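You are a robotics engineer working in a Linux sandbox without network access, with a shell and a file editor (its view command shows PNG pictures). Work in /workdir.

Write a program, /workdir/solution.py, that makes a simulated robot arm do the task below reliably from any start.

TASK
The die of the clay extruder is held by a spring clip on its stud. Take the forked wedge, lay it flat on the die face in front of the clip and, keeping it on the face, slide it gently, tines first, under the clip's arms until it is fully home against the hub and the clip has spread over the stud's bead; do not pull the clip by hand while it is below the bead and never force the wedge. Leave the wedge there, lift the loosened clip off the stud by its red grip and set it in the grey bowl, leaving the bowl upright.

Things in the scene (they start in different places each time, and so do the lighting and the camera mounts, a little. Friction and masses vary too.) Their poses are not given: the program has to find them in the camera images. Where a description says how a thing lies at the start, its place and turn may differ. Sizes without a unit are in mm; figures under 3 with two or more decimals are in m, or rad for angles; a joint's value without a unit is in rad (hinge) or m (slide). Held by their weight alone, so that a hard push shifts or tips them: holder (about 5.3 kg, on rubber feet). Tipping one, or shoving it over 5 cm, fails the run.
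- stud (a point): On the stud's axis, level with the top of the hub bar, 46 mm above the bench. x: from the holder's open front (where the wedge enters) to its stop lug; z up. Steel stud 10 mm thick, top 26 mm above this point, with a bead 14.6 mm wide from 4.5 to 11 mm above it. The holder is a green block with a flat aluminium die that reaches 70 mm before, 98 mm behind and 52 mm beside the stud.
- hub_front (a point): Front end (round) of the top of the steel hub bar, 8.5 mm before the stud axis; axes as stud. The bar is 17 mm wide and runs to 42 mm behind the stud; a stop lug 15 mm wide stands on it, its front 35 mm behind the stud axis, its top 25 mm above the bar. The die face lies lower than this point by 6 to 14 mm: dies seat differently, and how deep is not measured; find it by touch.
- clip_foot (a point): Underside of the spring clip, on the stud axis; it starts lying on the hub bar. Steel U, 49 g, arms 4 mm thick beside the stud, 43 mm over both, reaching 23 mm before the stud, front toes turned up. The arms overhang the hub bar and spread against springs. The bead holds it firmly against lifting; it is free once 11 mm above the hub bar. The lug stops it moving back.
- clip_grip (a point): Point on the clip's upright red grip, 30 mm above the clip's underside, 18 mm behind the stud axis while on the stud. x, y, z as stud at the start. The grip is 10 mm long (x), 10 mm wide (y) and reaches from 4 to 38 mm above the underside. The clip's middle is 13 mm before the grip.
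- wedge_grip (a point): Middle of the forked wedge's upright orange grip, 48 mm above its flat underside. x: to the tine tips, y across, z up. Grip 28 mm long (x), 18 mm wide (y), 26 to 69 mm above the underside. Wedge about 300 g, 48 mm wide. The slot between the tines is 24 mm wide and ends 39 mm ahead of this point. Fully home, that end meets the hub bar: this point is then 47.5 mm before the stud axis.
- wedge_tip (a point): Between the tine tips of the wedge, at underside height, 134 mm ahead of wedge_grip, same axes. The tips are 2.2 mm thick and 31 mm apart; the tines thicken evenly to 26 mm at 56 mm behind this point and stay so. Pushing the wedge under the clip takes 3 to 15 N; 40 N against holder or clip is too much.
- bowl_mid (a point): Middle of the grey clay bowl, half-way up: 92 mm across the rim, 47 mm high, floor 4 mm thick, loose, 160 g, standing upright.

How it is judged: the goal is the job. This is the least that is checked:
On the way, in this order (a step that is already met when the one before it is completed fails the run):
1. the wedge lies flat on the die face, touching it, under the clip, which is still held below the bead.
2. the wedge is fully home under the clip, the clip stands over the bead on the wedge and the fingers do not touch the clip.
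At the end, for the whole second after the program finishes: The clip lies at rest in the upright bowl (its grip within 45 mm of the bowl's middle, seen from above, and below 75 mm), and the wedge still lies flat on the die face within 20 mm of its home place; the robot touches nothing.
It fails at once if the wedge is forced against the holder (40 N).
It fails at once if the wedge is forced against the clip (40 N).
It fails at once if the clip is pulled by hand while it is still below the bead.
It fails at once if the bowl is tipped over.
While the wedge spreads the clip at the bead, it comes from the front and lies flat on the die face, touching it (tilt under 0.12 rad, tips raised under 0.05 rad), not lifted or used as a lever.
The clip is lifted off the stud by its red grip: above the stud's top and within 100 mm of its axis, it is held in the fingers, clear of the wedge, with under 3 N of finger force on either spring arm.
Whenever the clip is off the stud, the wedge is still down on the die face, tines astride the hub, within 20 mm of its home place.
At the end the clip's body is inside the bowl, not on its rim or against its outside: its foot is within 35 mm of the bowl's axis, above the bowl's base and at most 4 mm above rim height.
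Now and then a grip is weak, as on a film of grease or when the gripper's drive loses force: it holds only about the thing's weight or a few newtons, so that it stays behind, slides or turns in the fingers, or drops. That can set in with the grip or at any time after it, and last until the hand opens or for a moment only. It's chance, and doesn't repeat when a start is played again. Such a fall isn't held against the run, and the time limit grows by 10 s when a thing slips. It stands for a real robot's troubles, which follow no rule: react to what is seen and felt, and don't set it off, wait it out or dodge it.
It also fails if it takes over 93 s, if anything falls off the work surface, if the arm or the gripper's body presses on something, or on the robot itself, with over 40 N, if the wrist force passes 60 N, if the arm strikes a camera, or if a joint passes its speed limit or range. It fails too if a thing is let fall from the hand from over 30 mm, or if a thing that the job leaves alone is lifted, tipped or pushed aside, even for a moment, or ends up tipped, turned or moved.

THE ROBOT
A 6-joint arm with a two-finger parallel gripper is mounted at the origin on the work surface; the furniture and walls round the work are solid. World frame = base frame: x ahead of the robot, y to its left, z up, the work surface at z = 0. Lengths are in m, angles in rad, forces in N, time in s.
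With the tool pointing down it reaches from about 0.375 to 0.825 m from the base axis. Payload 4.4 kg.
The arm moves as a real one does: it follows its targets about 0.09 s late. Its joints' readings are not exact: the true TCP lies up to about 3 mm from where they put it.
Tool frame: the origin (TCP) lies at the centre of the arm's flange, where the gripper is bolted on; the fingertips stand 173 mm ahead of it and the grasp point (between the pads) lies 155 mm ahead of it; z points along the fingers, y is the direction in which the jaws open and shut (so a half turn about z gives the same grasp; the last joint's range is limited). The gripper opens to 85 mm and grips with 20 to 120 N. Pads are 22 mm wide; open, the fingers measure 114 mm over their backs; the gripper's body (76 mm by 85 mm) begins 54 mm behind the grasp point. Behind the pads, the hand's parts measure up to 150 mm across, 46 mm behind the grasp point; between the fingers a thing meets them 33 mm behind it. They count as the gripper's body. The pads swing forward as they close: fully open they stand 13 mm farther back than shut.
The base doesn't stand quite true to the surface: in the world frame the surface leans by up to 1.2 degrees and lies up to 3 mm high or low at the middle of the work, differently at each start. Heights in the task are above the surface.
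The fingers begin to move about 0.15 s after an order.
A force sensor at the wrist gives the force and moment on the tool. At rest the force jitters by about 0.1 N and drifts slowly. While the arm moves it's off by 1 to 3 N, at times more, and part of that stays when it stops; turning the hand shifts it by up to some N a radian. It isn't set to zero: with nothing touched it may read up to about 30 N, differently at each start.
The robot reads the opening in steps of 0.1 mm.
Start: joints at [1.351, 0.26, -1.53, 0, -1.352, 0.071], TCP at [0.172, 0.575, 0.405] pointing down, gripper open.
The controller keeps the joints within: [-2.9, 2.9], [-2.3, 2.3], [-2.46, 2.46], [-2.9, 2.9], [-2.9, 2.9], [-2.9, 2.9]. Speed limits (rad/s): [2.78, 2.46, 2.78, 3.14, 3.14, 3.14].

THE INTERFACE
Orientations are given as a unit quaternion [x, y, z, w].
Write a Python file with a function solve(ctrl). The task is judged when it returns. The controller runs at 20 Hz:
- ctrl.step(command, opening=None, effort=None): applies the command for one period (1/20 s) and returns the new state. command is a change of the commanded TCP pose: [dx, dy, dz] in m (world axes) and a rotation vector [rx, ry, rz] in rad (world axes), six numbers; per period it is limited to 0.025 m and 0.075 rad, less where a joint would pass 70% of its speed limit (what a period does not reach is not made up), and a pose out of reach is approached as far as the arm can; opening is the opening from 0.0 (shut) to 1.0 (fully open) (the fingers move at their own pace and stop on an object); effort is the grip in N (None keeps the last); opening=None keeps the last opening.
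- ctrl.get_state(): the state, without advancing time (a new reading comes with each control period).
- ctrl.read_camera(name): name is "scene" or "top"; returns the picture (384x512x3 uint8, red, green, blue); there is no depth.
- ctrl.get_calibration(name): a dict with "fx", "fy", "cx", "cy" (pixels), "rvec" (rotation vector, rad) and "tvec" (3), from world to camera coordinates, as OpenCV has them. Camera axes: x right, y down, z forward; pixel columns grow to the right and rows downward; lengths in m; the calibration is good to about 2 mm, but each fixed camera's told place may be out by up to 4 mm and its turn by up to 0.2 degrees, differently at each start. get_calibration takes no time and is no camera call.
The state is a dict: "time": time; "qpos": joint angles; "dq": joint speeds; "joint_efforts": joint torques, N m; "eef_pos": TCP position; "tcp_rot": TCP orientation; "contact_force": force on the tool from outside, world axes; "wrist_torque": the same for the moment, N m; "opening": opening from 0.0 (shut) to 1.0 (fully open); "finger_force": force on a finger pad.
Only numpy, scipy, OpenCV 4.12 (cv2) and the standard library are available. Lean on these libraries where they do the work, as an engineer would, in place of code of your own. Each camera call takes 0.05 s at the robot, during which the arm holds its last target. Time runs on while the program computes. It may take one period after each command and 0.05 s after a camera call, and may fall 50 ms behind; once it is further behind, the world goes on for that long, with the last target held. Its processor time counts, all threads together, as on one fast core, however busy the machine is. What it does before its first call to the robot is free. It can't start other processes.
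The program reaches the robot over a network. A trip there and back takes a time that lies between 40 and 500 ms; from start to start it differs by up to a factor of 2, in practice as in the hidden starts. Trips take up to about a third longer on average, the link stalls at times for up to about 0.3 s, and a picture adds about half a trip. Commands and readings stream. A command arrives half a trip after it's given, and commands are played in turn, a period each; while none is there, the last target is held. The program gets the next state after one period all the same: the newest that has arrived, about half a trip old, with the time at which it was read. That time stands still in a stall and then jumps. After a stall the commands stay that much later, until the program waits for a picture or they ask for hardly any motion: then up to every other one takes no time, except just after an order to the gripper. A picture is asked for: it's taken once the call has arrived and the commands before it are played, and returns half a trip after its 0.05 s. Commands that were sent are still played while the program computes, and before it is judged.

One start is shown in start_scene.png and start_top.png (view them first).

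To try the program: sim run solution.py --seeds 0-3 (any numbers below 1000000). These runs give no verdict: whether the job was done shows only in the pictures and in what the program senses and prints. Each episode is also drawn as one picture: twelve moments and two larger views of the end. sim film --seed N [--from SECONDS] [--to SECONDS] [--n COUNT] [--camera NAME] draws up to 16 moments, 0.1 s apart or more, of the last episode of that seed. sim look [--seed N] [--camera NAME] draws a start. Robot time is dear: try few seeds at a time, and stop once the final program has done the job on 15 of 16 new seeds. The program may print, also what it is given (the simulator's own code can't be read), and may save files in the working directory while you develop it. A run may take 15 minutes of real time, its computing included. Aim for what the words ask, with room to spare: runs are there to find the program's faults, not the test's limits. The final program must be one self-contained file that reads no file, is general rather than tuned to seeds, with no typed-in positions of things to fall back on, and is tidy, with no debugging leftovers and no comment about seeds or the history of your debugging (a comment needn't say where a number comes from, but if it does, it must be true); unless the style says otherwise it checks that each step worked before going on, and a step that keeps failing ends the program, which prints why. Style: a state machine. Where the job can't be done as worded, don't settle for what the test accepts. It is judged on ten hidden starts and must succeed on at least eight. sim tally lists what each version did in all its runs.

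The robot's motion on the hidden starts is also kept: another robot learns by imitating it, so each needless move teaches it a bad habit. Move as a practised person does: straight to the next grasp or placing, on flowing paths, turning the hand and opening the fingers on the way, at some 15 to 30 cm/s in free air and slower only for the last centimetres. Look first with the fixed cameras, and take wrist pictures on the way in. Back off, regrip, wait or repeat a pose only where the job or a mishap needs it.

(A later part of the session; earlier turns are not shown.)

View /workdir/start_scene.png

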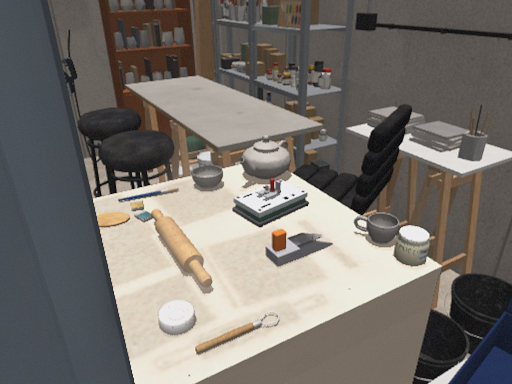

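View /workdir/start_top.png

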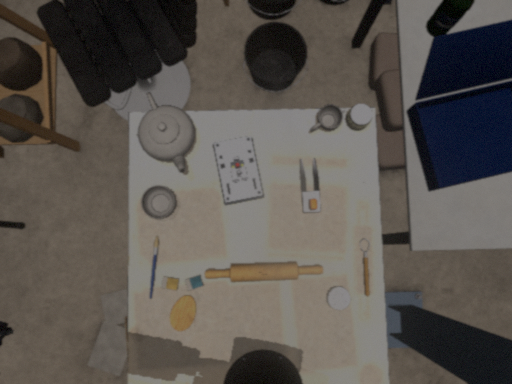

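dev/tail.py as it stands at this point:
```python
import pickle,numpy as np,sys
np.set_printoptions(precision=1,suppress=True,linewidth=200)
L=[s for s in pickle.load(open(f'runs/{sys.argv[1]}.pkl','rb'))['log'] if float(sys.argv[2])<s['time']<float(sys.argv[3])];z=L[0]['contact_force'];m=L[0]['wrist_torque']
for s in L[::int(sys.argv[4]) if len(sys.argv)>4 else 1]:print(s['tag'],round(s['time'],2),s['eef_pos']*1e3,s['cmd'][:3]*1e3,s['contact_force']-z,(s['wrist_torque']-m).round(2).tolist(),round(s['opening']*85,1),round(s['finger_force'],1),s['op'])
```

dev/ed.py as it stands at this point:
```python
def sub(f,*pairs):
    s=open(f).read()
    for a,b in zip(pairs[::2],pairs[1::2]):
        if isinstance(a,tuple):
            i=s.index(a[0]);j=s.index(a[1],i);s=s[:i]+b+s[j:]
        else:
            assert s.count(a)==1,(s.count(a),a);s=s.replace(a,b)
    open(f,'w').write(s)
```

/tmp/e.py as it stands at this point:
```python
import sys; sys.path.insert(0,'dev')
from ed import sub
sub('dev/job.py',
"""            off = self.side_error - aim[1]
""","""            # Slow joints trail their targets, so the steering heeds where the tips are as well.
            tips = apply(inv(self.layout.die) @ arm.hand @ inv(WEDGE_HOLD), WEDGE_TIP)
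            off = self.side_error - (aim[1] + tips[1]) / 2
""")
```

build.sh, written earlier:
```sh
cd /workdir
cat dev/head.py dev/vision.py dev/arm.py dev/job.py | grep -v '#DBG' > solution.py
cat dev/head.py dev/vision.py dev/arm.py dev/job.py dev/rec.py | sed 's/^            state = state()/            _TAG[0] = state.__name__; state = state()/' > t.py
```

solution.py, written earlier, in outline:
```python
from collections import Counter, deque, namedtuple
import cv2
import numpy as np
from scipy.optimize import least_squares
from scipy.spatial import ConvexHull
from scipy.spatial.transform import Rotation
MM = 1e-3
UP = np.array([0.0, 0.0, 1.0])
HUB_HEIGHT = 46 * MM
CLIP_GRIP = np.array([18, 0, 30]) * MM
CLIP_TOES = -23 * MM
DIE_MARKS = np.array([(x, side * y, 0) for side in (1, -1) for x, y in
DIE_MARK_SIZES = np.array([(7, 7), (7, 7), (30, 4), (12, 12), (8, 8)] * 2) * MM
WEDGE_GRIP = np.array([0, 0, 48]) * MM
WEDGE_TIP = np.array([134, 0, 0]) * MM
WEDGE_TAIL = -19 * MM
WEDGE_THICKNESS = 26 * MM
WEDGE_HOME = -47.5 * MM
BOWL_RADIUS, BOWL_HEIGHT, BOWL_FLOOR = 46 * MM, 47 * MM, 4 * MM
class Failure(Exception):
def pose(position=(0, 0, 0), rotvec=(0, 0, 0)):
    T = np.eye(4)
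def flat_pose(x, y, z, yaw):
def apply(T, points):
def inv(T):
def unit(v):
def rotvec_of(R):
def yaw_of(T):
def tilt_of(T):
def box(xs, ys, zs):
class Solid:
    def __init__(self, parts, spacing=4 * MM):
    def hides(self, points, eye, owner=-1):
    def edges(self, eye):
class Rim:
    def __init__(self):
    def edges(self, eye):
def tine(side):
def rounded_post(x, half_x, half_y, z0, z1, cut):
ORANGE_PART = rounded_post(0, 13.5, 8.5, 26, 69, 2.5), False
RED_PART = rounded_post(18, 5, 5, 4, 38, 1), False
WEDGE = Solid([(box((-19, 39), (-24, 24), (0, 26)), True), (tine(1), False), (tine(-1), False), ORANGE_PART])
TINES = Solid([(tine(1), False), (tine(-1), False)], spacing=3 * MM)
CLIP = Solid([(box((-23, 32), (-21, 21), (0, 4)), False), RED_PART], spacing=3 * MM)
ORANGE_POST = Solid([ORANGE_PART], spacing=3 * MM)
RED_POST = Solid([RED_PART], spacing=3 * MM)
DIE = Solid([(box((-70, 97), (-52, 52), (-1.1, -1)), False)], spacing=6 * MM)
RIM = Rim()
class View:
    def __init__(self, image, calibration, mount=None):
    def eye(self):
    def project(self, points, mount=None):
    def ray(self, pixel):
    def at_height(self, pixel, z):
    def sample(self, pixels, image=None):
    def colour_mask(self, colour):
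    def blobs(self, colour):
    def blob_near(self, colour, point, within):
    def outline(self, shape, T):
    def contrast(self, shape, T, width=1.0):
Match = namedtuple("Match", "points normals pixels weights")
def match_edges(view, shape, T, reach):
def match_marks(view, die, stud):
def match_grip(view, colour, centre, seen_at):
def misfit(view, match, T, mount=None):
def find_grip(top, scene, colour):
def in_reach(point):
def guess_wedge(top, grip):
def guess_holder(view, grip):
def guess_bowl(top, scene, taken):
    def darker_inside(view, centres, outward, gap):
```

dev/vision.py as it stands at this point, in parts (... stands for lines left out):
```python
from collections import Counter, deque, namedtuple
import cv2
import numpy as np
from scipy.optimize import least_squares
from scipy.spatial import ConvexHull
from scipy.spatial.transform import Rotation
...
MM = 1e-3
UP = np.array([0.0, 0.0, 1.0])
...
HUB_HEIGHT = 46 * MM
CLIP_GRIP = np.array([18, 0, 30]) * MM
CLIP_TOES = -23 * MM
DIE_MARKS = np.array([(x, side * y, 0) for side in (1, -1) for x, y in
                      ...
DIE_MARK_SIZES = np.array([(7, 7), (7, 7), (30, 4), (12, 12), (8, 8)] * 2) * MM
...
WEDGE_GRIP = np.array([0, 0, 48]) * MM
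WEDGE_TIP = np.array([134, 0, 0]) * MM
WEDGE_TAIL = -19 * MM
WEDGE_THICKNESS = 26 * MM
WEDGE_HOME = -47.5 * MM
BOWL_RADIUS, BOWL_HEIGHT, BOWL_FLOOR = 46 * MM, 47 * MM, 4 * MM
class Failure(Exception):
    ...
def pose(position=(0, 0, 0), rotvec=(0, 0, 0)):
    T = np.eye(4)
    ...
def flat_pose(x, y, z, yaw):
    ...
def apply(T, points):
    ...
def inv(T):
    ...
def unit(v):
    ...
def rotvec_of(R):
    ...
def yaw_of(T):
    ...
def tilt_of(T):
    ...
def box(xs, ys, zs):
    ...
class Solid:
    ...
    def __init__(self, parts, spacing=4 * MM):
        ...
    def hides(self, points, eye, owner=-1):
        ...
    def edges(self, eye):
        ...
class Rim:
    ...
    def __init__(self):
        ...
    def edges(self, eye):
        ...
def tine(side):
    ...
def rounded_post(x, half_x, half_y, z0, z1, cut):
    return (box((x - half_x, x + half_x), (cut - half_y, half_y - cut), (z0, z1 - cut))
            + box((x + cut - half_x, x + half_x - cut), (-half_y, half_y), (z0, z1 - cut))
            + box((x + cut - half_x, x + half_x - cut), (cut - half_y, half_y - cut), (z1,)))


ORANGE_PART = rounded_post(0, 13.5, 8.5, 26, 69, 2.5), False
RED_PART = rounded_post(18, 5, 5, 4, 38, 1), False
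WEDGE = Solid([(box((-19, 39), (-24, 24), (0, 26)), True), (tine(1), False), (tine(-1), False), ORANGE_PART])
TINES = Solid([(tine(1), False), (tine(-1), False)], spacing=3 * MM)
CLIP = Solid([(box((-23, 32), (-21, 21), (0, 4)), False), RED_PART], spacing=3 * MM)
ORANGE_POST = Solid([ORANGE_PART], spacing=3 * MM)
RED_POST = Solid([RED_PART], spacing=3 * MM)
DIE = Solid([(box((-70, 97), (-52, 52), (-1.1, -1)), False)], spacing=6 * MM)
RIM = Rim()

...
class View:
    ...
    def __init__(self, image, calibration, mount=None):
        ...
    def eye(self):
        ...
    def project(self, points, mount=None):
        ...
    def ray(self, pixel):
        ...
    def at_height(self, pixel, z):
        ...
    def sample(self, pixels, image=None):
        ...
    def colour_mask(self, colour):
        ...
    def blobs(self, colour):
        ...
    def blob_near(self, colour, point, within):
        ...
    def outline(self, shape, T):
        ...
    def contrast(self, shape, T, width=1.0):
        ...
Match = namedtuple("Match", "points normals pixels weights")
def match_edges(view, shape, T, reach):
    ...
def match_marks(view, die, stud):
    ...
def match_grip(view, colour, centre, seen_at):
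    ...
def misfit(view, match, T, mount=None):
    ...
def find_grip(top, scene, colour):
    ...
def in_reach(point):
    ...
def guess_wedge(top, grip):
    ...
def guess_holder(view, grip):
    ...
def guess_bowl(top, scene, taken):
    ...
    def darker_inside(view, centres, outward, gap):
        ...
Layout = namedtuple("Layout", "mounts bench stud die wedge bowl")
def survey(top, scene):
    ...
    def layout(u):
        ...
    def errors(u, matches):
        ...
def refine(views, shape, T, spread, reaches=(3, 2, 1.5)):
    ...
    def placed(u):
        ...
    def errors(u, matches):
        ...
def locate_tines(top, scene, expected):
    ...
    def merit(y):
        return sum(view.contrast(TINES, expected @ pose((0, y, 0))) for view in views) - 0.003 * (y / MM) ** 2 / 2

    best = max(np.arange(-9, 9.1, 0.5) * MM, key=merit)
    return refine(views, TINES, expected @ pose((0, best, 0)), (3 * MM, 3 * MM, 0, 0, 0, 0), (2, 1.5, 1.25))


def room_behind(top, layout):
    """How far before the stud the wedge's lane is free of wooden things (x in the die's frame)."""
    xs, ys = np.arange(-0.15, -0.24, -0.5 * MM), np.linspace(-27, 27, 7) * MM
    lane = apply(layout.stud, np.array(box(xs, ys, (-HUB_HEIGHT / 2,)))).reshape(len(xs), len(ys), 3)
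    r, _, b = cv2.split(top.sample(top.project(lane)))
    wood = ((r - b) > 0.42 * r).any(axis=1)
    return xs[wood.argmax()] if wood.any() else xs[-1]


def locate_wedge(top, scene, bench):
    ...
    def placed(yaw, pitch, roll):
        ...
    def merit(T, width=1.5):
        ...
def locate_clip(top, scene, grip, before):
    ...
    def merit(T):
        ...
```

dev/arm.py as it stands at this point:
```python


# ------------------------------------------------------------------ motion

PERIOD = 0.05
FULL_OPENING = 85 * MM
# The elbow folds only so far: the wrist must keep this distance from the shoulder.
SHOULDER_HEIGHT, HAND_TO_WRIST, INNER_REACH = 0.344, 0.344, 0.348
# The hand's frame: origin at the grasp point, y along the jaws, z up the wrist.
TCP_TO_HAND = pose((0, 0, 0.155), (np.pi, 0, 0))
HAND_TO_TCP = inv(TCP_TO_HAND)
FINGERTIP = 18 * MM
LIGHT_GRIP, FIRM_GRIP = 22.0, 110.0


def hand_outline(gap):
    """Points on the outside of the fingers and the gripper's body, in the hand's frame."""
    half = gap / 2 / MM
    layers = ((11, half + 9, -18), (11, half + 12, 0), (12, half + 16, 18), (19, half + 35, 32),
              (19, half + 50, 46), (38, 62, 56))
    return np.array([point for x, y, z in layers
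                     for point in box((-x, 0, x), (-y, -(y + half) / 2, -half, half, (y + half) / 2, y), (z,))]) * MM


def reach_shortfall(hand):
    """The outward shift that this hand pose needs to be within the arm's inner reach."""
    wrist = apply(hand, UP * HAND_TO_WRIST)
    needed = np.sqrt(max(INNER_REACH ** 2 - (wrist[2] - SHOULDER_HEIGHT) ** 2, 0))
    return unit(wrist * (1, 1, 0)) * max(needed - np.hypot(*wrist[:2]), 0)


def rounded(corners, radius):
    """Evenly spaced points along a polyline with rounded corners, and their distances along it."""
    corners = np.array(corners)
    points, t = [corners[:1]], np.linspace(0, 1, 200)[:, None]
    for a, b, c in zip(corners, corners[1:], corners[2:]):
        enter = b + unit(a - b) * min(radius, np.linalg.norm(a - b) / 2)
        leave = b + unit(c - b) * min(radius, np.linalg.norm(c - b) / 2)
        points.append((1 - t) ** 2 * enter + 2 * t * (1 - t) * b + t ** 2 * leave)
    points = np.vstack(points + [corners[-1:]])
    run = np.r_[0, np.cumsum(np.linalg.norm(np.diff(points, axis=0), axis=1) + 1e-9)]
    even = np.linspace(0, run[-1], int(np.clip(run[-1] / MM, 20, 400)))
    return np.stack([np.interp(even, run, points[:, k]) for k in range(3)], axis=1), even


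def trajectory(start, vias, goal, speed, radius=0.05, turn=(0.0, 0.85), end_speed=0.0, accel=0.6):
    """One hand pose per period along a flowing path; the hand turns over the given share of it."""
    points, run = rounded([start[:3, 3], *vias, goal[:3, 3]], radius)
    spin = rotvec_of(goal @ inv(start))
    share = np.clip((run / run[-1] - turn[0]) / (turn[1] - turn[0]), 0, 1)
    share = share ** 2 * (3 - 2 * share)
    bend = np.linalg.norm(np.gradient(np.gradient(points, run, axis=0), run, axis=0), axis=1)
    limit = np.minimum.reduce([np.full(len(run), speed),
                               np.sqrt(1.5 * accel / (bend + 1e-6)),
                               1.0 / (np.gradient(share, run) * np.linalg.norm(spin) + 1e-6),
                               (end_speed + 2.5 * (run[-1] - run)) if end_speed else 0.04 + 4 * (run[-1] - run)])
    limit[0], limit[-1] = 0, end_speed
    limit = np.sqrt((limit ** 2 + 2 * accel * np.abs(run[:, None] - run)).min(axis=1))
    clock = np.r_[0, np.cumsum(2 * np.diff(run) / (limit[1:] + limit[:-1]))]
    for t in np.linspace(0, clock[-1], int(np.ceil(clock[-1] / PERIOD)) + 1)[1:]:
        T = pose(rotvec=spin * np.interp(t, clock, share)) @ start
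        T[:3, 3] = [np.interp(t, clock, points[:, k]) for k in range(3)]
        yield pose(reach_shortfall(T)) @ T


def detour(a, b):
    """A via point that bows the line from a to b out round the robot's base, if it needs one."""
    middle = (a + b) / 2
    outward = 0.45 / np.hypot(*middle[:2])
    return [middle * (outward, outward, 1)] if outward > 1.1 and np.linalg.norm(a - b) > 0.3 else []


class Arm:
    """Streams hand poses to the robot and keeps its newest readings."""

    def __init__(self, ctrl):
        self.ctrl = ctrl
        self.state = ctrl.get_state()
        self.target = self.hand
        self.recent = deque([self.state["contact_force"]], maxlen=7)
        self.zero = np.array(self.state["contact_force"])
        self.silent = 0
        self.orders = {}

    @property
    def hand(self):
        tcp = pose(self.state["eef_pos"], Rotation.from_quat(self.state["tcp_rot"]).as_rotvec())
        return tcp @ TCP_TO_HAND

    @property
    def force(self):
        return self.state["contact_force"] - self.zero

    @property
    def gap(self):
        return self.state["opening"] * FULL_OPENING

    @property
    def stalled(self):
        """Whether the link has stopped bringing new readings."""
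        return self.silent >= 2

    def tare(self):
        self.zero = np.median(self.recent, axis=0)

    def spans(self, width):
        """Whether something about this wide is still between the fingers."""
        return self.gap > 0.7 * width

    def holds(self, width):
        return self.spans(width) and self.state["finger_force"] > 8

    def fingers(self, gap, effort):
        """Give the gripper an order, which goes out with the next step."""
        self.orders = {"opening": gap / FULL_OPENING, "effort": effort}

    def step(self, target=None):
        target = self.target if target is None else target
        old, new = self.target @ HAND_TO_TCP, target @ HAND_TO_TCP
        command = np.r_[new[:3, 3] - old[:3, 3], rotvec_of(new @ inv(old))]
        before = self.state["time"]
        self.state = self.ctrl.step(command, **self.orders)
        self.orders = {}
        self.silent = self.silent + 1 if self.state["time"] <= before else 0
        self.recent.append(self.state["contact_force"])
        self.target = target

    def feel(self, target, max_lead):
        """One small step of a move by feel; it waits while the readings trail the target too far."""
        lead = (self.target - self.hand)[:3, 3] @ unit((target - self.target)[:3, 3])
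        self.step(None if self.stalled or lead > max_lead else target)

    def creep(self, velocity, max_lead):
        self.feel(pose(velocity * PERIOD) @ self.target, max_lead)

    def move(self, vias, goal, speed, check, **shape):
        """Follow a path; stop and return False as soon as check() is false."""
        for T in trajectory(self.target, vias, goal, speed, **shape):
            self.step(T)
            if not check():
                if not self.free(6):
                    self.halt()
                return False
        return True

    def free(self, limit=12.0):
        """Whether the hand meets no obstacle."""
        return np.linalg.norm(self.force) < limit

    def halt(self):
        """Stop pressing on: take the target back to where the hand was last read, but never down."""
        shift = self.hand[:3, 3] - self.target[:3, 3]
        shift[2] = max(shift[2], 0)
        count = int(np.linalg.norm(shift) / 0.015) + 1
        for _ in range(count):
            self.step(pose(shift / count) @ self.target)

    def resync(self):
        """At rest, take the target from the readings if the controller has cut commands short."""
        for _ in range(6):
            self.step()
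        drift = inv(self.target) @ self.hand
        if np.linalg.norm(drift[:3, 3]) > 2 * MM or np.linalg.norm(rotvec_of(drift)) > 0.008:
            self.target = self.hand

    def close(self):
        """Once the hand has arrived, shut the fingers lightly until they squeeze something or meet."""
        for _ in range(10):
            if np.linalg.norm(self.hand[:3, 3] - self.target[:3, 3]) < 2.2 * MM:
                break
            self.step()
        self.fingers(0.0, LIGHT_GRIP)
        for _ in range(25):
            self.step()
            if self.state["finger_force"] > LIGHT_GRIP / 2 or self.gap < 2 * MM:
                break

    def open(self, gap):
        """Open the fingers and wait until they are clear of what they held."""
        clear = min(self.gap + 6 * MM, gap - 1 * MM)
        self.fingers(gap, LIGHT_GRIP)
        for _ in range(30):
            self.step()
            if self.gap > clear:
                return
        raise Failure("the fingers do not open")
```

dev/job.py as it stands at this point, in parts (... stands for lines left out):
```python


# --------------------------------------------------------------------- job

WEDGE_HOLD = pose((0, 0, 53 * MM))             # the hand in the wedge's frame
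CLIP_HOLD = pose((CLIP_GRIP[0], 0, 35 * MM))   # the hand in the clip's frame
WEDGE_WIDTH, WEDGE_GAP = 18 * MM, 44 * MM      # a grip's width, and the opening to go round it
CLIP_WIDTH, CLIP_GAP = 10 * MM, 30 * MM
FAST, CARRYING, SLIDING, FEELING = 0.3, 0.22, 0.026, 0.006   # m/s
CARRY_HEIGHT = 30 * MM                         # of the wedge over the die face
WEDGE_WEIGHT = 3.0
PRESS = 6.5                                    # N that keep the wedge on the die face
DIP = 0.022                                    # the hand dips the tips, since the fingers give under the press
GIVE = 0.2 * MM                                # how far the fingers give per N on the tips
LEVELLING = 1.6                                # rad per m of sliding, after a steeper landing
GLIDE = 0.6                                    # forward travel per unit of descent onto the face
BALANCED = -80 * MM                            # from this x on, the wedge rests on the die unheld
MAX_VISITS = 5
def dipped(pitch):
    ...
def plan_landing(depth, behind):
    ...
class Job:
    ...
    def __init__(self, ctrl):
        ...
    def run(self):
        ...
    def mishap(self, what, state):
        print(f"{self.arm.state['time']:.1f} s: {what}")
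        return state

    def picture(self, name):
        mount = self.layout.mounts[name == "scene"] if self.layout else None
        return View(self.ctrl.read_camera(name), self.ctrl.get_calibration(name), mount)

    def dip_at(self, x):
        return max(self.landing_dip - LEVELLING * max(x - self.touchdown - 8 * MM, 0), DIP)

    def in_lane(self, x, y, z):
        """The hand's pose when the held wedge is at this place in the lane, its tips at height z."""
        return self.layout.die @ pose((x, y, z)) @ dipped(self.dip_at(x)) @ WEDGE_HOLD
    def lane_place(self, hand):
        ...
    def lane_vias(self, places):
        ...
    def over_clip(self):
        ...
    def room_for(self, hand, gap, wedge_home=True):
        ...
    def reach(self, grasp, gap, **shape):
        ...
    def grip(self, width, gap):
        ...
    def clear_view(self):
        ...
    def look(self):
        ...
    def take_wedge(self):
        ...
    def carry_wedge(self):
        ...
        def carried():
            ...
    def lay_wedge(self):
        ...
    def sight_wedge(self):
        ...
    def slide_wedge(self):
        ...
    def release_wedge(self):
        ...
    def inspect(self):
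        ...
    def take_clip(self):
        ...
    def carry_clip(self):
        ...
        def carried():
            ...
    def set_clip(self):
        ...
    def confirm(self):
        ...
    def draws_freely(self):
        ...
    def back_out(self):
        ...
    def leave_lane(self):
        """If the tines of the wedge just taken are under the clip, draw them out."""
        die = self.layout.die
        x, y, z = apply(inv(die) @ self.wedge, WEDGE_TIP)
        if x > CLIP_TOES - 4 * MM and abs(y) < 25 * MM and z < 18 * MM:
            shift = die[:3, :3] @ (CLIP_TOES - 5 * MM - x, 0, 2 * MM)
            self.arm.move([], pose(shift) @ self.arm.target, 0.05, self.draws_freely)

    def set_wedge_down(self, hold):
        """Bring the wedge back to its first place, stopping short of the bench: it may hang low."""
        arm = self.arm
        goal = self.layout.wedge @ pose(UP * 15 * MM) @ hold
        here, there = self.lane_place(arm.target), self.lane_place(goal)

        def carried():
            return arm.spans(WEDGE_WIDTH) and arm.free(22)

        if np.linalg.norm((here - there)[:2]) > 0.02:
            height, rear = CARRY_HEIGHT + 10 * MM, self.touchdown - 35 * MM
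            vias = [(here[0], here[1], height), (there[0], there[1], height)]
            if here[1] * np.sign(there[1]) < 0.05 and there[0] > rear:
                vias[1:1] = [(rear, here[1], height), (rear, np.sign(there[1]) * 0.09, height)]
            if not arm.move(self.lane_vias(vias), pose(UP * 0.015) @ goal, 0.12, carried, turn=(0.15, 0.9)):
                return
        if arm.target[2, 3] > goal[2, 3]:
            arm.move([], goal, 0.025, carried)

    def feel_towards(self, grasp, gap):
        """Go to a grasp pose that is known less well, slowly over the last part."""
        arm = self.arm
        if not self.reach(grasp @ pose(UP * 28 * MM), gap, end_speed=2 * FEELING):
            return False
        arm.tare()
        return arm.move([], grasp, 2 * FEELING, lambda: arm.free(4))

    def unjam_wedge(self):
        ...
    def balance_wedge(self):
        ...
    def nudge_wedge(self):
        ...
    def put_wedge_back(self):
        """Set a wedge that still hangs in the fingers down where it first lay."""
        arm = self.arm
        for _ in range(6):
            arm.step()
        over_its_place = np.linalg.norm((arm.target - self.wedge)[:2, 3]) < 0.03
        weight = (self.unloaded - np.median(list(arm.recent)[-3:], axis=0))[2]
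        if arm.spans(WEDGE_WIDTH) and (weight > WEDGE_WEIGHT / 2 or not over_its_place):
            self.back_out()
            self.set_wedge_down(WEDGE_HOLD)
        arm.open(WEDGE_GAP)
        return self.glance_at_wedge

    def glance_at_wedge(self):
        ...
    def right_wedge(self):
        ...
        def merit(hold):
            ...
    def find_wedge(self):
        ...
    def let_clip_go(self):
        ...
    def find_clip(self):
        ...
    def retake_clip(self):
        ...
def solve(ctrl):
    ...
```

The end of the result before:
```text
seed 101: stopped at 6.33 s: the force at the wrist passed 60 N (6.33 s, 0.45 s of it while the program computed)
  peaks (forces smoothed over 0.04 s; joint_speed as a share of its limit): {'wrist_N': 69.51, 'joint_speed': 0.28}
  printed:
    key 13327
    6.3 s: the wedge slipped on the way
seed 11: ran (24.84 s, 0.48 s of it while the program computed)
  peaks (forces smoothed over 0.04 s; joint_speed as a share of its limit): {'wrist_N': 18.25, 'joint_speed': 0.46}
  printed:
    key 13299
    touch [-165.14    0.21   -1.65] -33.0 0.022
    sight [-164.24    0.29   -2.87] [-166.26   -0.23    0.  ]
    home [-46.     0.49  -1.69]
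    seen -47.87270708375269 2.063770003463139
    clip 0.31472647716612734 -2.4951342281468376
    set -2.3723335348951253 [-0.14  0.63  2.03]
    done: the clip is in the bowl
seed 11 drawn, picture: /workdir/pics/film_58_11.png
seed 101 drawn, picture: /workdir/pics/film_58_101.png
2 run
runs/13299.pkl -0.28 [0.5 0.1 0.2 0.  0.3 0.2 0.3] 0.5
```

```bash
cd /workdir && python3 dev/tail.py 13327 4.3 7; sim film --seed 101 --from 4.8 --to 6.4 --n 16
```

```text
carry_wedge 4.34 [402.8 143.8 201.8] [0.  0.  5.2] [0. 0. 0.] [0.0, 0.0, 0.0] 17.7 21.7 None
carry_wedge 4.39 [402.9 143.8 201.9] [0.  0.  6.7] [-0.  -0.  -1.8] [-0.03, 0.02, 0.0] 17.7 21.5 None
carry_wedge 4.44 [403.1 143.9 202.5] [0.  0.  8.2] [-0.3 -0.1 -2.6] [-0.04, 0.04, -0.01] 17.7 21.5 None
carry_wedge 4.49 [402.9 143.8 204.1] [-0.  -0.   9.6] [ 1.2  0.6 -3. ] [0.06, -0.13, 0.02] 17.7 21.5 None
carry_wedge 4.54 [401.7 143.2 207. ] [-0.7 -1.2  8.9] [ 0.1  0.3 -2.3] [0.04, -0.05, 0.01] 17.6 21.5 0.0
carry_wedge 4.59 [400.3 142.5 211.5] [-1.7 -2.8  7.3] [ 0.1  0.5 -2.5] [0.03, -0.04, 0.01] 17.6 21.5 None
carry_wedge 4.63 [399.2 142.  216.5] [-2.6 -4.3  6. ] [ 0.3 -0.1 -2.3] [0.05, -0.04, 0.01] 17.5 21.5 None
carry_wedge 4.69 [398.  141.3 225.5] [-3.7 -6.1  4.9] [ 0.1 -0.8 -3.3] [-0.06, 0.04, -0.01] 15.4 108.1 None
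carry_wedge 4.74 [397.6 141.1 234.9] [-4.9 -8.1  3.6] [-0.  -0.5 -2.8] [-0.03, 0.05, -0.02] 15.2 107.6 None
carry_wedge 4.78 [397.3 140.9 243. ] [-5.5 -9.1  2.1] [-0.   0.7 -3.8] [0.06, 0.04, 0.0] 15.0 107.7 None
carry_wedge 4.84 [396.7 139.4 253.8] [-5.5 -9.3  0.8] [-0.1  0.6 -2. ] [0.08, 0.02, -0.02] 14.9 107.7 None
carry_wedge 4.89 [396.3 136.5 262.7] [-5.5 -9.3  0.2] [ 1.7  1.4 -1.5] [0.15, -0.07, -0.01] 14.9 107.7 None
carry_wedge 4.94 [394.6 131.1 269.6] [-5.5 -9.3  0.2] [ 1.5  1.5 -1.4] [0.16, -0.1, -0.04] 14.9 107.7 None
carry_wedge 4.99 [390.9 123.2 274. ] [-5.5 -9.3  0.2] [ 1.2  1.3 -1.9] [0.09, -0.06, -0.05] 14.9 107.7 None
carry_wedge 5.03 [386.6 115.4 275.8] [-5.5 -9.3  0.2] [ 1.6 -0.1 -2.5] [0.03, -0.02, -0.08] 14.9 107.7 None
carry_wedge 5.09 [379.4 103.6 276.4] [-5.5 -9.3  0.2] [ 1.4 -0.2 -2.5] [-0.03, 0.04, -0.12] 14.9 107.7 None
carry_wedge 5.14 [373.1  93.5 276.1] [-5.4 -9.4  0.2] [-0.1  0.3 -3.1] [-0.06, 0.08, -0.17] 14.9 107.7 None
carry_wedge 5.19 [366.9  83.5 275.8] [-4.8 -9.7  0.2] [-0.4  0.  -3.2] [-0.07, 0.09, -0.2] 14.9 107.7 None
carry_wedge 5.24 [361.2  73.8 275.6] [ -4.2 -10.    0.1] [ 0.3  0.  -3.8] [-0.1, 0.08, -0.22] 14.9 107.7 None
carry_wedge 5.29 [355.7  64.5 275.6] [ -3.5 -10.3   0.1] [ 0.7  1.1 -3.2] [-0.07, 0.07, -0.26] 14.9 107.7 None
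carry_wedge 5.33 [351.3  56.8 275.6] [ -2.8 -10.5   0.1] [ 0.3  1.  -3.2] [-0.07, 0.07, -0.29] 14.9 107.7 None
carry_wedge 5.39 [345.3  45.7 275.8] [ -2.  -10.7   0.1] [ 0.3  0.  -3.4] [-0.08, 0.09, -0.32] 14.9 107.7 None
carry_wedge 5.44 [340.7  36.  276.1] [ -1.2 -10.9   0.1] [-0.5  0.4 -3.7] [-0.08, 0.1, -0.35] 14.9 107.7 None
carry_wedge 5.49 [336.6  25.9 276.4] [ -0.4 -10.9   0.1] [ 0.4  0.3 -4.2] [-0.1, 0.11, -0.35] 14.9 107.7 None
carry_wedge 5.54 [333.2  15.5 276.8] [  0.5 -10.8   0.1] [ 0.2  0.1 -4.4] [-0.11, 0.11, -0.38] 14.9 107.7 None
carry_wedge 5.59 [330.7   4.9 277.3] [ 0.8 -9.6  0. ] [-0.8  0.1 -3.1] [-0.11, 0.12, -0.4] 14.9 107.7 None
carry_wedge 5.63 [329.2  -4.1 277.7] [ 1.1 -8.5 -0. ] [ 0.   1.1 -3.3] [-0.11, 0.11, -0.4] 14.9 107.7 None
carry_wedge 5.69 [328.  -16.9 278.1] [ 1.5 -7.4 -0.1] [-0.7  1.9 -3.8] [-0.13, 0.11, -0.39] 14.9 107.7 None
carry_wedge 5.74 [327.3 -27.9 277.9] [ 1.9 -6.4 -0.1] [ 1.1  1.3 -2.9] [-0.15, 0.05, -0.41] 14.9 107.7 None
carry_wedge 5.79 [326.  -38.4 277. ] [ 2.6 -5.2 -0.2] [-0.3  0.2 -2.8] [-0.2, 0.08, -0.41] 14.9 107.7 None
carry_wedge 5.84 [325.1 -48.  275.8] [ 3.3 -3.1 -0.3] [-0.1  0.1 -3.8] [-0.22, 0.1, -0.41] 14.9 107.7 None
carry_wedge 5.89 [325.  -56.3 275. ] [ 3.8 -0.7 -0.4] [-0.1 -0.4 -3.1] [-0.21, 0.1, -0.41] 14.9 107.7 None
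carry_wedge 5.94 [325.9 -63.3 274.6] [ 4.1  0.2 -0.9] [-2.5 -0.7 -2.7] [-0.21, 0.21, -0.42] 14.9 107.7 None
carry_wedge 5.99 [328.3 -69.3 274.4] [ 3.4  0.2 -1.5] [-1.2 -0.4 -3.5] [-0.23, 0.08, -0.42] 14.9 107.7 None
carry_wedge 6.04 [331.6 -73.7 274.3] [ 2.7  0.1 -1.9] [-1.3 -0.2 -2.6] [-0.25, 0.09, -0.41] 14.9 107.7 None
carry_wedge 6.08 [335.1 -76.1 274.2] [ 2.   0.1 -2.1] [-1.2 -0.2 -2.4] [-0.25, 0.07, -0.41] 14.9 107.7 None
carry_wedge 6.13 [339.8 -77.1 273.8] [ 1.5  0.1 -2.1] [-8.6 -0.7 -0.8] [-0.33, 2.18, -0.58] 14.9 107.9 None
carry_wedge 6.19 [344.7 -77.3 272.3] [ 1.1  0.1 -2. ] [-5.8  0.6 -7.2] [-0.16, 1.96, -0.46] 14.9 107.9 None
carry_wedge 6.23 [347.5 -77.5 270.4] [ 0.8  0.  -1.8] [-17.8  -0.6   0.7] [-0.45, 4.63, -0.62] 14.9 109.0 None
carry_wedge 6.29 [349.8 -77.6 266.9] [-10.4  -1.3  10.2] [-19.6  -0.4   0.8] [-0.52, 5.18, -0.64] 14.9 109.0 None
picture: /workdir/pics/part_7_101.png
```

View /workdir/pics/part_7_101.png

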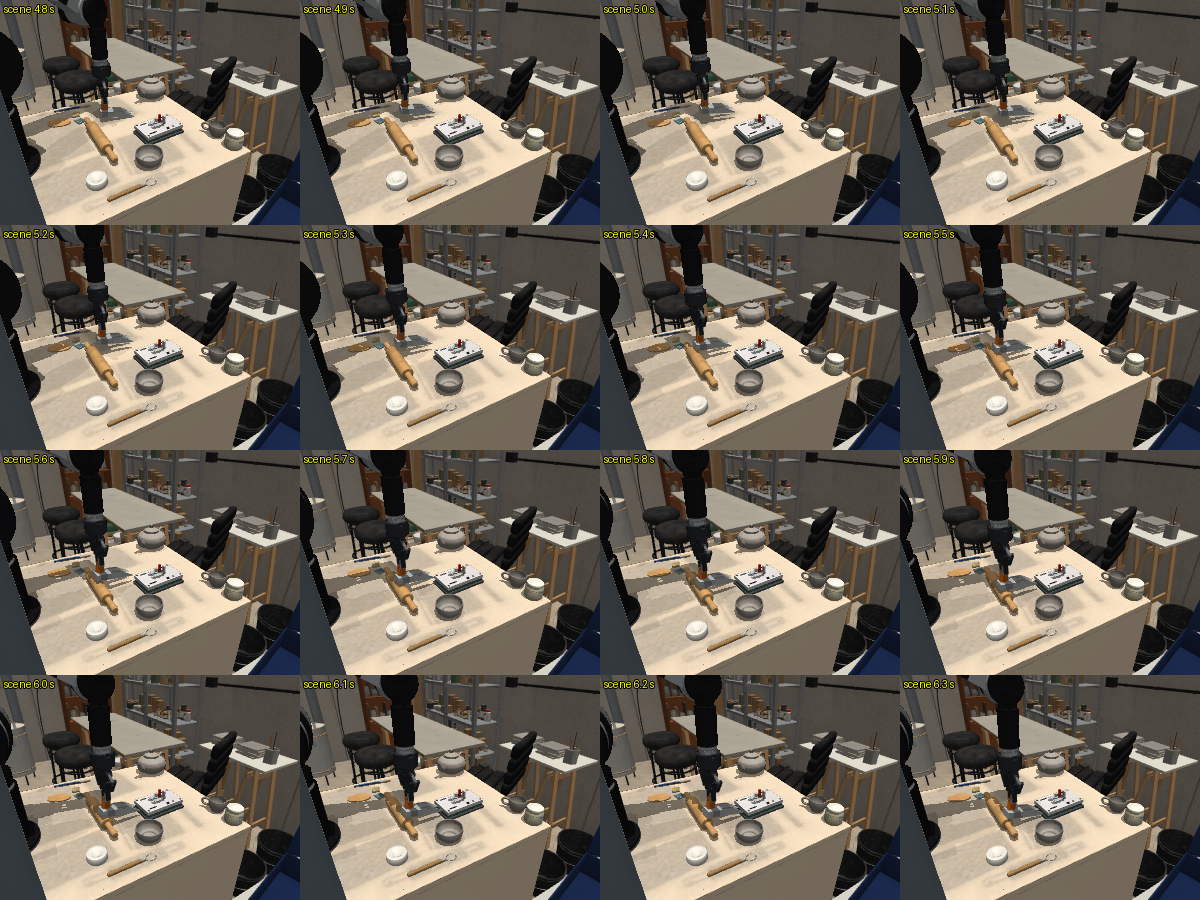

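```bash
cd /workdir && cat > dev/hang.py <<'E'
import sys,pickle,numpy as np,glob,time
sys.path.insert(0,'/workdir')
import solution as S
from solution import *
from scipy.spatial.transform import Rotation as Rot
np.set_printoptions(precision=2,suppress=True,linewidth=200)
BLADE=Solid([(box((-19, 39), (-24, 24), (0, 26)), True), (tine(1), False), (tine(-1), False)],spacing=5*MM)
def hung(p,s): return pose((0,0,-s),(0,p,0))@inv(WEDGE_HOLD)
TAG=sys.argv[1]
for f in sorted(glob.glob('runs/*.pkl')):
    d=pickle.load(open(f,'rb'));L=d['log']
    g=[(round(s['opening']*85,1)) for s in L if s['tag']=='carry_wedge' and s['finger_force']>100]
    g0=[(round(s['opening']*85,1)) for s in L if s['tag']=='carry_wedge'][:2]
    try:
        top,scene=[S.View(p[3],d['cal'][p[0]]) for p in d['pics'][:2]]
        lay=S.survey(top,scene)
    except Exception as e: continue
    P=[p for p in d['pics'] if p[0]=='scene' and p[1]==TAG]
    print(f,g0,g[:1],g[-1:],end=' ')
    if not P: print();continue
    p=P[-1];s=L[min(p[2],len(L)-1)];v=View(p[3],d['cal']['scene'],lay.mounts[1])
    h=S.pose(s['eef_pos'],Rot.from_quat(s['tcp_rot']).as_rotvec())@S.TCP_TO_HAND
    for shape in (BLADE,TINES):
        t=time.time()
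        ps=np.arange(-.6,.61,.05);ss=np.arange(-30,30.1,3)*MM
        M=np.array([[v.contrast(shape,h@hung(p,s),1.5) for s in ss] for p in ps])
        low=np.array([[-(apply(hung(p,s),WEDGE_TIP)[2]+.053) for s in ss] for p in ps])
        near=(abs(low)<.012)&(abs(ss)<.007)
        i=np.unravel_index(M.argmax(),M.shape)
        print('| near %.2f far %.2f best p %.2f s %.0f  %.2fms'%(M[near].max(),M[abs(low)>.018].max(),ps[i[0]],ss[i[1]]*1e3,(time.time()-t)/M.size*1e3),end=' ')
    print()
E
python3 dev/hang.py sight_wedge
```

```text
runs/04669.pkl [17.7, 17.7] [16.7] [16.5] | near 0.56 far 0.46 best p 0.00 s 3  0.25ms | near 0.62 far 0.50 best p 0.00 s 0  0.20ms 
runs/08561.pkl [17.7, 17.7] [16.6] [16.6] | near 0.40 far 0.31 best p 0.00 s -3  0.24ms | near 0.51 far 0.39 best p 0.05 s -6  0.20ms 
runs/11900.pkl [17.7, 17.7] [16.6] [16.6] | near 0.49 far 0.36 best p 0.00 s 0  0.25ms | near 0.58 far 0.44 best p 0.05 s -6  0.21ms 
runs/13299.pkl [17.7, 17.7] [16.6] [16.6] | near 0.54 far 0.45 best p 0.00 s 0  0.24ms | near 0.52 far 0.47 best p 0.05 s -6  0.21ms 
runs/13327.pkl [17.7, 17.7] [15.4] [14.9] 
runs/29759.pkl [17.7, 17.7] [16.6] [16.6] | near 0.59 far 0.48 best p 0.00 s -3  0.26ms | near 0.59 far 0.51 best p 0.00 s -3  0.20ms 
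runs/35546.pkl [17.7, 17.7] [16.5] [16.5] 
runs/35949.pkl [17.8, 17.8] [16.6] [16.6] 
runs/42875.pkl [17.6, 17.6] [16.5] [16.5] | near 0.48 far 0.39 best p 0.05 s -6  0.23ms | near 0.49 far 0.44 best p 0.00 s -3  0.19ms 
runs/44549.pkl [17.8, 17.8] [16.6] [16.6] | near 0.53 far 0.40 best p 0.00 s 0  0.24ms | near 0.59 far 0.45 best p 0.00 s 0  0.20ms 
runs/45823.pkl [17.7, 17.7] [16.6] [16.6] | near 0.64 far 0.52 best p 0.00 s 0  0.23ms | near 0.62 far 0.55 best p 0.00 s -3  0.20ms 
runs/50261.pkl [17.7, 17.7] [16.7] [16.7] | near 0.61 far 0.52 best p 0.00 s -3  0.23ms | near 0.66 far 0.53 best p 0.00 s -3  0.19ms 
runs/55156.pkl [17.7, 17.7] [16.3] [16.3] | near 0.56 far 0.48 best p -0.05 s 6  0.23ms | near 0.59 far 0.55 best p -0.05 s 6  0.20ms 
runs/58051.pkl [17.7, 17.7] [16.6] [16.6] | near 0.51 far 0.43 best p 0.00 s -3  0.23ms | near 0.59 far 0.54 best p 0.00 s -3  0.20ms 
runs/63001.pkl [17.7, 17.7] [16.7] [16.6] | near 0.50 far 0.37 best p 0.05 s 0  0.24ms | near 0.52 far 0.39 best p 0.00 s 3  0.20ms 
runs/90080.pkl [17.8, 17.8] [16.6] [16.6] | near 0.53 far 0.43 best p 0.00 s -3  0.24ms | near 0.54 far 0.51 best p 0.00 s -3  0.20ms 
runs/91814.pkl [17.6, 17.6] [16.5] [16.5] | near 0.60 far 0.49 best p 0.00 s 0  0.24ms | near 0.60 far 0.52 best p 0.00 s -3  0.20ms
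```

```bash
cd /workdir && python3 - <<'E'
import pickle
d=pickle.load(open('runs/55156.pkl','rb'));L=d['log']
for p in d['pics']: print(p[0],p[1],L[p[2]-1]['time'] if p[2] else 0,p[4]['time'],L[min(p[2],len(L)-1)]['time'])
E
grep -n "DBG" dev/job.py; cat dev/inj.py; sed -n '/def carry_wedge/,/def sight_wedge/p' dev/job.py
```

```text
top look 0 0.0917 0.7167
scene look 0 0.2 0.7167
top sight_wedge 8.975 9.2667 9.425
scene sight_wedge 8.975 9.375 9.425
scene inspect 16.3833 16.5917 16.75
top inspect 16.3833 16.7083 16.75
scene confirm 22.7583 23.0 22.7583
197:                print('touch', self.lane_place(arm.hand) * 1e3, self.touchdown * 1e3 + 134, self.landing_dip)  #DBG
211:        print('sight', felt * 1e3, seen * 1e3)  #DBG
226:                print('home', self.lane_place(arm.hand) * 1e3)  #DBG
266:        self.picture('top')  #DBG
274:        print('seen', x * 1e3, y * 1e3)  #DBG
285:        print('clip', x * 1e3, z * 1e3)  #DBG
342:        print('set', (arm.hand[2, 3] - start) * 1e3, arm.force)  #DBG
436:        print('nudged', to_go * 1e3, arm.force)  #DBG
471:        print('glance', (inv(first) @ self.wedge)[:3, 3] * 1e3, rotvec_of(inv(first) @ self.wedge), scene.contrast(WEDGE, self.wedge), scene.contrast(ORANGE_POST, self.wedge))  #DBG
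510:        print('found', local[:3, 3] * 1e3, rotvec_of(local))  #DBG
540:        print('found clip', (inv(self.layout.die) @ self.clip)[:3, 3] * 1e3, rotvec_of(self.clip))  #DBG
558:        print('clear', self.room_for(grasp, gap) * 1e3, rotvec_of(grasp))  #DBG

# key: (state, step in state, gap mm, steps, stays weak until the hand opens)
def _inject(s, opening, effort):
    f=_PLAN.get(s.key)
    if not f: return opening, effort
    d=s.__dict__.setdefault('inj',dict(n=0,on=0,done=False))
    if d['done']: return opening, effort
    if d['on']==0 and _TAG[0]==f[0]: d['n']+=1
    if d['n']>=f[1]:
        d['on']+=1
        if opening is not None and opening>0: d['done']=True; return opening, effort
        if d['on']==1: print('INJECT',f,s.log[-1]['time']); return f[2]/85, 20.
        if d['on']>f[3]: d['done']=True; return 0., (110. if f[2]>14 and 'wedge' in f[0] else 22.)
        return None, None
    return opening, effort
    def carry_wedge(self):
        """Lift the wedge, bring it before the holder and glide in towards the die face.

        The glide runs forward, because a joint that reversed as the slide began would dip the hand.
        """
        arm, x = self.arm, self.touchdown
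        start, rear = self.lane_place(arm.target), x - 35 * MM
        places = [(rear, 0, CARRY_HEIGHT), (x - 11 * MM, 0, CARRY_HEIGHT - 3 * MM)]
        if start[0] > rear and abs(start[1]) > 0.11:
            places.insert(0, (rear, np.sign(start[1]) * 0.09, CARRY_HEIGHT))
        vias = [arm.target[:3, 3] + UP * max(CARRY_HEIGHT - start[2], 3 * MM)] + self.lane_vias(places)
        lifted = aloft = False

        def carried():
            nonlocal lifted, aloft
            height = self.lane_place(arm.hand)[2]
            if not lifted and height > start[2] + 2 * MM:
                lifted = True
                arm.fingers(0.0, FIRM_GRIP)
            if height > CARRY_HEIGHT - 6 * MM:
                aloft = True
                arm.tare()
            return arm.holds(WEDGE_WIDTH) and arm.free(9 if aloft else 30)

        if arm.move(vias, self.in_lane(x - GLIDE * 5 * MM, 0, 5 * MM), CARRYING, carried,
                    turn=(0.12, 0.7), end_speed=1.4 * FEELING):
            return self.lay_wedge
        return self.mishap("the wedge slipped on the way", self.put_wedge_back)

    def lay_wedge(self):
        """Feel for the die face. Meeting it far from its seen height means the wedge has slipped."""
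        arm, axes = self.arm, self.layout.die[:3, :3]
        if arm.force[2] < 2:
            arm.tare()
        for _ in range(80):
            height = self.lane_place(arm.hand)[2]
            if not arm.holds(WEDGE_WIDTH) or height < -7 * MM:
                break
            if arm.force[2] > 2:
                print('touch', self.lane_place(arm.hand) * 1e3, self.touchdown * 1e3 + 134, self.landing_dip)  #DBG
                return self.sight_wedge
            arm.creep(axes @ (GLIDE * FEELING, 0, -FEELING), 4.5 * MM)
        return self.mishap("the wedge did not meet the die face firmly", self.put_wedge_back)

    def sight_wedge(self):
```

```bash
cd /workdir && cat > /tmp/e.py <<'E'
import sys; sys.path.insert(0,'dev')
from ed import sub
sub('dev/vision.py',
"""WEDGE = Solid([(box((-19, 39), (-24, 24), (0, 26)), True), (tine(1), False), (tine(-1), False), ORANGE_PART])
""","""STEEL_PARTS = [(box((-19, 39), (-24, 24), (0, 26)), True), (tine(1), False), (tine(-1), False)]
WEDGE = Solid(STEEL_PARTS + [ORANGE_PART])
BLADE = Solid(STEEL_PARTS, spacing=5 * MM)
""",
"TINES = Solid([(tine(1), False), (tine(-1), False)], spacing=3 * MM)","TINES = Solid(STEEL_PARTS[1:], spacing=3 * MM)",
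"def room_behind(", '''def locate_hang(scene, hand, hold):
    """By how much the carried wedge has pitched down and sunk since the hand took it with this hold."""
    def merit(hang):
        pitch, sink = hang
        wedge = hand @ pose(rotvec=(0, pitch, 0)) @ pose(-UP * sink) @ inv(hold)
        return scene.contrast(BLADE, wedge, 1.5) - min(0.2 * abs(pitch) + 2 * abs(sink), 0.03)

    return max(((pitch, sink) for pitch in np.linspace(-0.05, 0.6, 14) for sink in np.arange(-6, 28, 3) * MM),
               key=merit)


def room_behind(''')
sub('dev/arm.py',
"    def tare(self):", '''    def refresh(self):
        self.state = self.ctrl.get_state()

    def tare(self):''')
sub('dev/job.py',
"CLIP_WIDTH, CLIP_GAP =", "SUNK_GAP = WEDGE_WIDTH - 2.2 * MM              # fingers that hold only the grip's end close farther than this\nCLIP_WIDTH, CLIP_GAP =",
"    def dip_at(self, x):", '''    def look_at_hang(self):
        scene = self.picture("scene")
        self.arm.refresh()
        return locate_hang(scene, self.arm.hand, WEDGE_HOLD)

    def wedge_is_seated(self):
        return self.arm.holds(WEDGE_WIDTH) and self.arm.gap > SUNK_GAP

    def dip_at(self, x):''',
("    def carry_wedge(self):","    def lay_wedge(self):"), '''    def carry_wedge(self):
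        """Lift the wedge and bring it into the lane, its tips short of the holder."""
        arm = self.arm
        start, rear = self.lane_place(arm.target), self.touchdown - RUN_UP
        vias = [arm.target[:3, 3] + UP * max(CARRY_HEIGHT - start[2], 3 * MM)]
        if start[0] > rear and abs(start[1]) > 0.11:
            vias += self.lane_vias([(rear, np.sign(start[1]) * 0.09, CARRY_HEIGHT)])
        lifted = False

        def carried():
            nonlocal lifted
            height = self.lane_place(arm.hand)[2]
            if not lifted and height > start[2] + 2 * MM:
                lifted = True
                arm.fingers(0.0, FIRM_GRIP)
            if height < CARRY_HEIGHT - 6 * MM:
                return self.wedge_is_seated() and arm.free(30)
            arm.tare()
            return self.wedge_is_seated() and arm.free(9)

        if arm.move(vias, self.in_lane(rear, 0, CARRY_HEIGHT), CARRYING, carried, turn=(0.14, 0.82)):
            return self.check_hang
        return self.mishap("the wedge slipped on the way", self.put_wedge_back)

    def check_hang(self):
        """A brief slip lets the tips droop unfelt; they would then strike the holder's front."""
        pitch, sink = self.look_at_hang()
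        print('hang', round(pitch, 2), sink * 1e3, self.arm.gap * 1e3)  #DBG
        if sink + WEDGE_TIP[0] * np.sin(pitch) > 14 * MM:
            return self.mishap("the wedge hangs low in the fingers", self.put_wedge_back)
        return self.lower_wedge

    def lower_wedge(self):
        """Glide towards the die face, forwards: a joint that reversed as the slide began would dip the hand."""
        arm, x = self.arm, self.touchdown
        arm.tare()
        if arm.move(self.lane_vias([(x - 11 * MM, 0, CARRY_HEIGHT - 3 * MM)]),
                    self.in_lane(x - GLIDE * 5 * MM, 0, 5 * MM), CARRYING,
                    lambda: self.wedge_is_seated() and arm.free(8), end_speed=1.4 * FEELING):
            return self.lay_wedge
        return self.mishap("the wedge slipped over the die", self.put_wedge_back)

''',
"if not arm.holds(WEDGE_WIDTH) or height < -7 * MM:","if not self.wedge_is_seated() or height < -7 * MM:",
"WEDGE_WEIGHT = 3.0", "RUN_UP = 35 * MM                               # from the end of the carry to the landing place\nWEDGE_WEIGHT = 3.0",
("    def set_wedge_down(self, hold):","    def feel_towards("), '''    def set_wedge_down(self, hold, pitch=0.0):
        """Bring the wedge back to its first place, stopping short of the bench: it may hang low.

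        If it hangs at a pitch, its tips land first and it turns about them in the lightened grip.
        """
        arm, place = self.arm, self.layout.wedge @ pose(UP * 15 * MM)
        goal = place @ hold
        landing = apply(place @ dipped(pitch), hold[:3, 3])
        above = pose(landing + UP * 0.015 - goal[:3, 3]) @ goal
        here, there = self.lane_place(arm.target), self.lane_place(above)

        def carried():
            return arm.spans(WEDGE_WIDTH) and arm.free(22)

        if np.linalg.norm((here - there)[:2]) > 0.02:
            height, rear = max(CARRY_HEIGHT + 10 * MM, there[2] + 20 * MM), self.touchdown - RUN_UP
            vias = [(here[0], here[1], height), (there[0], there[1], height)]
            if here[1] * np.sign(there[1]) < 0.05 and there[0] > rear:
                vias[1:1] = [(rear, here[1], height), (rear, np.sign(there[1]) * 0.09, height)]
            if not arm.move(self.lane_vias(vias), above, 0.12, carried, turn=(0.15, 0.9)):
                return
        if arm.target[2, 3] > goal[2, 3]:
            arm.fingers(0.0, LIGHT_GRIP)
            arm.move([landing], goal, 0.025 + 0.1 * pitch, carried)

''',
"""            self.set_wedge_down(WEDGE_HOLD)
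""","""            pitch, sink = self.look_at_hang()
            print('hang back', round(pitch, 2), sink * 1e3, self.arm.gap * 1e3)  #DBG
            self.set_wedge_down(pose(UP * max(sink, 0)) @ WEDGE_HOLD, max(pitch, 0))
""")
E
python3 /tmp/e.py && sh dev/build.sh
cat > dev/inj2.py <<'E'

# key: (pitch, sink): the first grasp is taken so that the wedge hangs like after a slip
_take=Job.take_wedge
def take_wedge(self):
    h=_HANG.pop(self.ctrl.key,None)
    if h is None: return _take(self)
    print('INJECT hang',h)
    self.reach(self.wedge@pose(UP*h[1])@WEDGE_HOLD@pose(rotvec=(0,-h[0],0)),WEDGE_GAP); self.grip(WEDGE_WIDTH,WEDGE_GAP)
    self.unloaded=self.arm.zero
    self.arm.move([],self.wedge@dipped(h[0])@pose(UP*h[1])@WEDGE_HOLD@pose((0,0,.003),(0,-h[0],0)),.1,lambda:True)
    return self.carry_wedge
Job.take_wedge=take_wedge
E
cat dev/inj2.py >> t.py; echo "_HANG={'13327':(0.3,0.004),'45823':(0.25,0.016)}" >> t.py; sim run t.py --seeds 101,100,104 2>&1 | tail -70
```

```text
seed 101: ran (36.66 s, 0.47 s of it while the program computed)
  peaks (forces smoothed over 0.04 s; joint_speed as a share of its limit): {'wrist_N': 18.4, 'joint_speed': 0.5}
  printed:
    key 13327
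    INJECT hang (0.3, 0.004)
    hang 0.25 0.0 16.303278688524593
    6.8 s: the wedge hangs low in the fingers
    hang back 0.2 6.0 16.303278688524593
    glance [-8.07  4.88  0.14] [-0.    0.    0.01] 0.6516016125679016 0.7505026459693909
    14.9 s: the wedge slipped on the way
    glance [-11.32   2.17   0.19] [-0.    0.    0.03] 0.6754558682441711 0.7483760118484497
    hang 0.0 0.0 16.512295081967213
    touch [-166.5     0.14    0.68] -33.0 0.022
    sight [-165.9     0.14   -0.31] [-164.58    4.16    0.  ]
    home [-50.5   -3.95  -0.05]
    seen -47.122654172417455 1.3942508748365086
    clip -0.4147259693723093 -1.3630477384538389
    set 2.1106105425931707 [ 0.47 -0.68  1.64]
    done: the clip is in the bowl
seed 100: ran (32.39 s, 0.47 s of it while the program computed)
  peaks (forces smoothed over 0.04 s; joint_speed as a share of its limit): {'wrist_N': 13.99, 'joint_speed': 0.41}
  printed:
    key 45823
    INJECT hang (0.25, 0.016)
    5.2 s: the wedge slipped on the way
    hang back 0.25 12.0 15.362704918032788
    glance [-3.77 -4.13 -0.04] [-0.    0.    0.02] 0.6474598050117493 0.7469988465309143
    hang 0.0 0.0 16.512295081967213
    touch [-166.04    0.21   -0.16] -33.0 0.022
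    sight [-165.34    0.26   -0.97] [-165.21   -0.77    0.  ]
    home [-47.69   0.92  -1.16]
    seen -47.56546836687059 0.5276107286965592
    clip 0.5970656571543387 -2.0142406702129896
    24.0 s: the clip slipped or caught on the way
    seen -47.4799792304349 0.7940190518976598
    clip -0.18960423607161658 -2.897881442083923
    set -2.6397023751466575 [0.14 0.83 1.41]
    done: the clip is in the bowl
seed 104: ran (25.87 s, 0.47 s of it while the program computed)
  peaks (forces smoothed over 0.04 s; joint_speed as a share of its limit): {'wrist_N': 17.15, 'joint_speed': 0.45}
  printed:
    key 58051
    hang 0.0 0.0 16.616803278688526
    touch [-164.87    0.11   -1.93] -33.0 0.022
    sight [-164.11    0.2    -2.8 ] [-166.06    0.18    0.  ]
    home [-45.43   0.05  -2.24]
    seen -47.60523127384364 1.7588823735293357
    clip 0.8041550547858156 -1.4902911400346412
    set -1.914088046775425 [0.31 0.36 1.78]
    done: the clip is in the bowl
seed 100 drawn, picture: /workdir/pics/film_61_100.png
seed 101 drawn, picture: /workdir/pics/film_61_101.png
seed 104 drawn, picture: /workdir/pics/film_61_104.png
3 run
```

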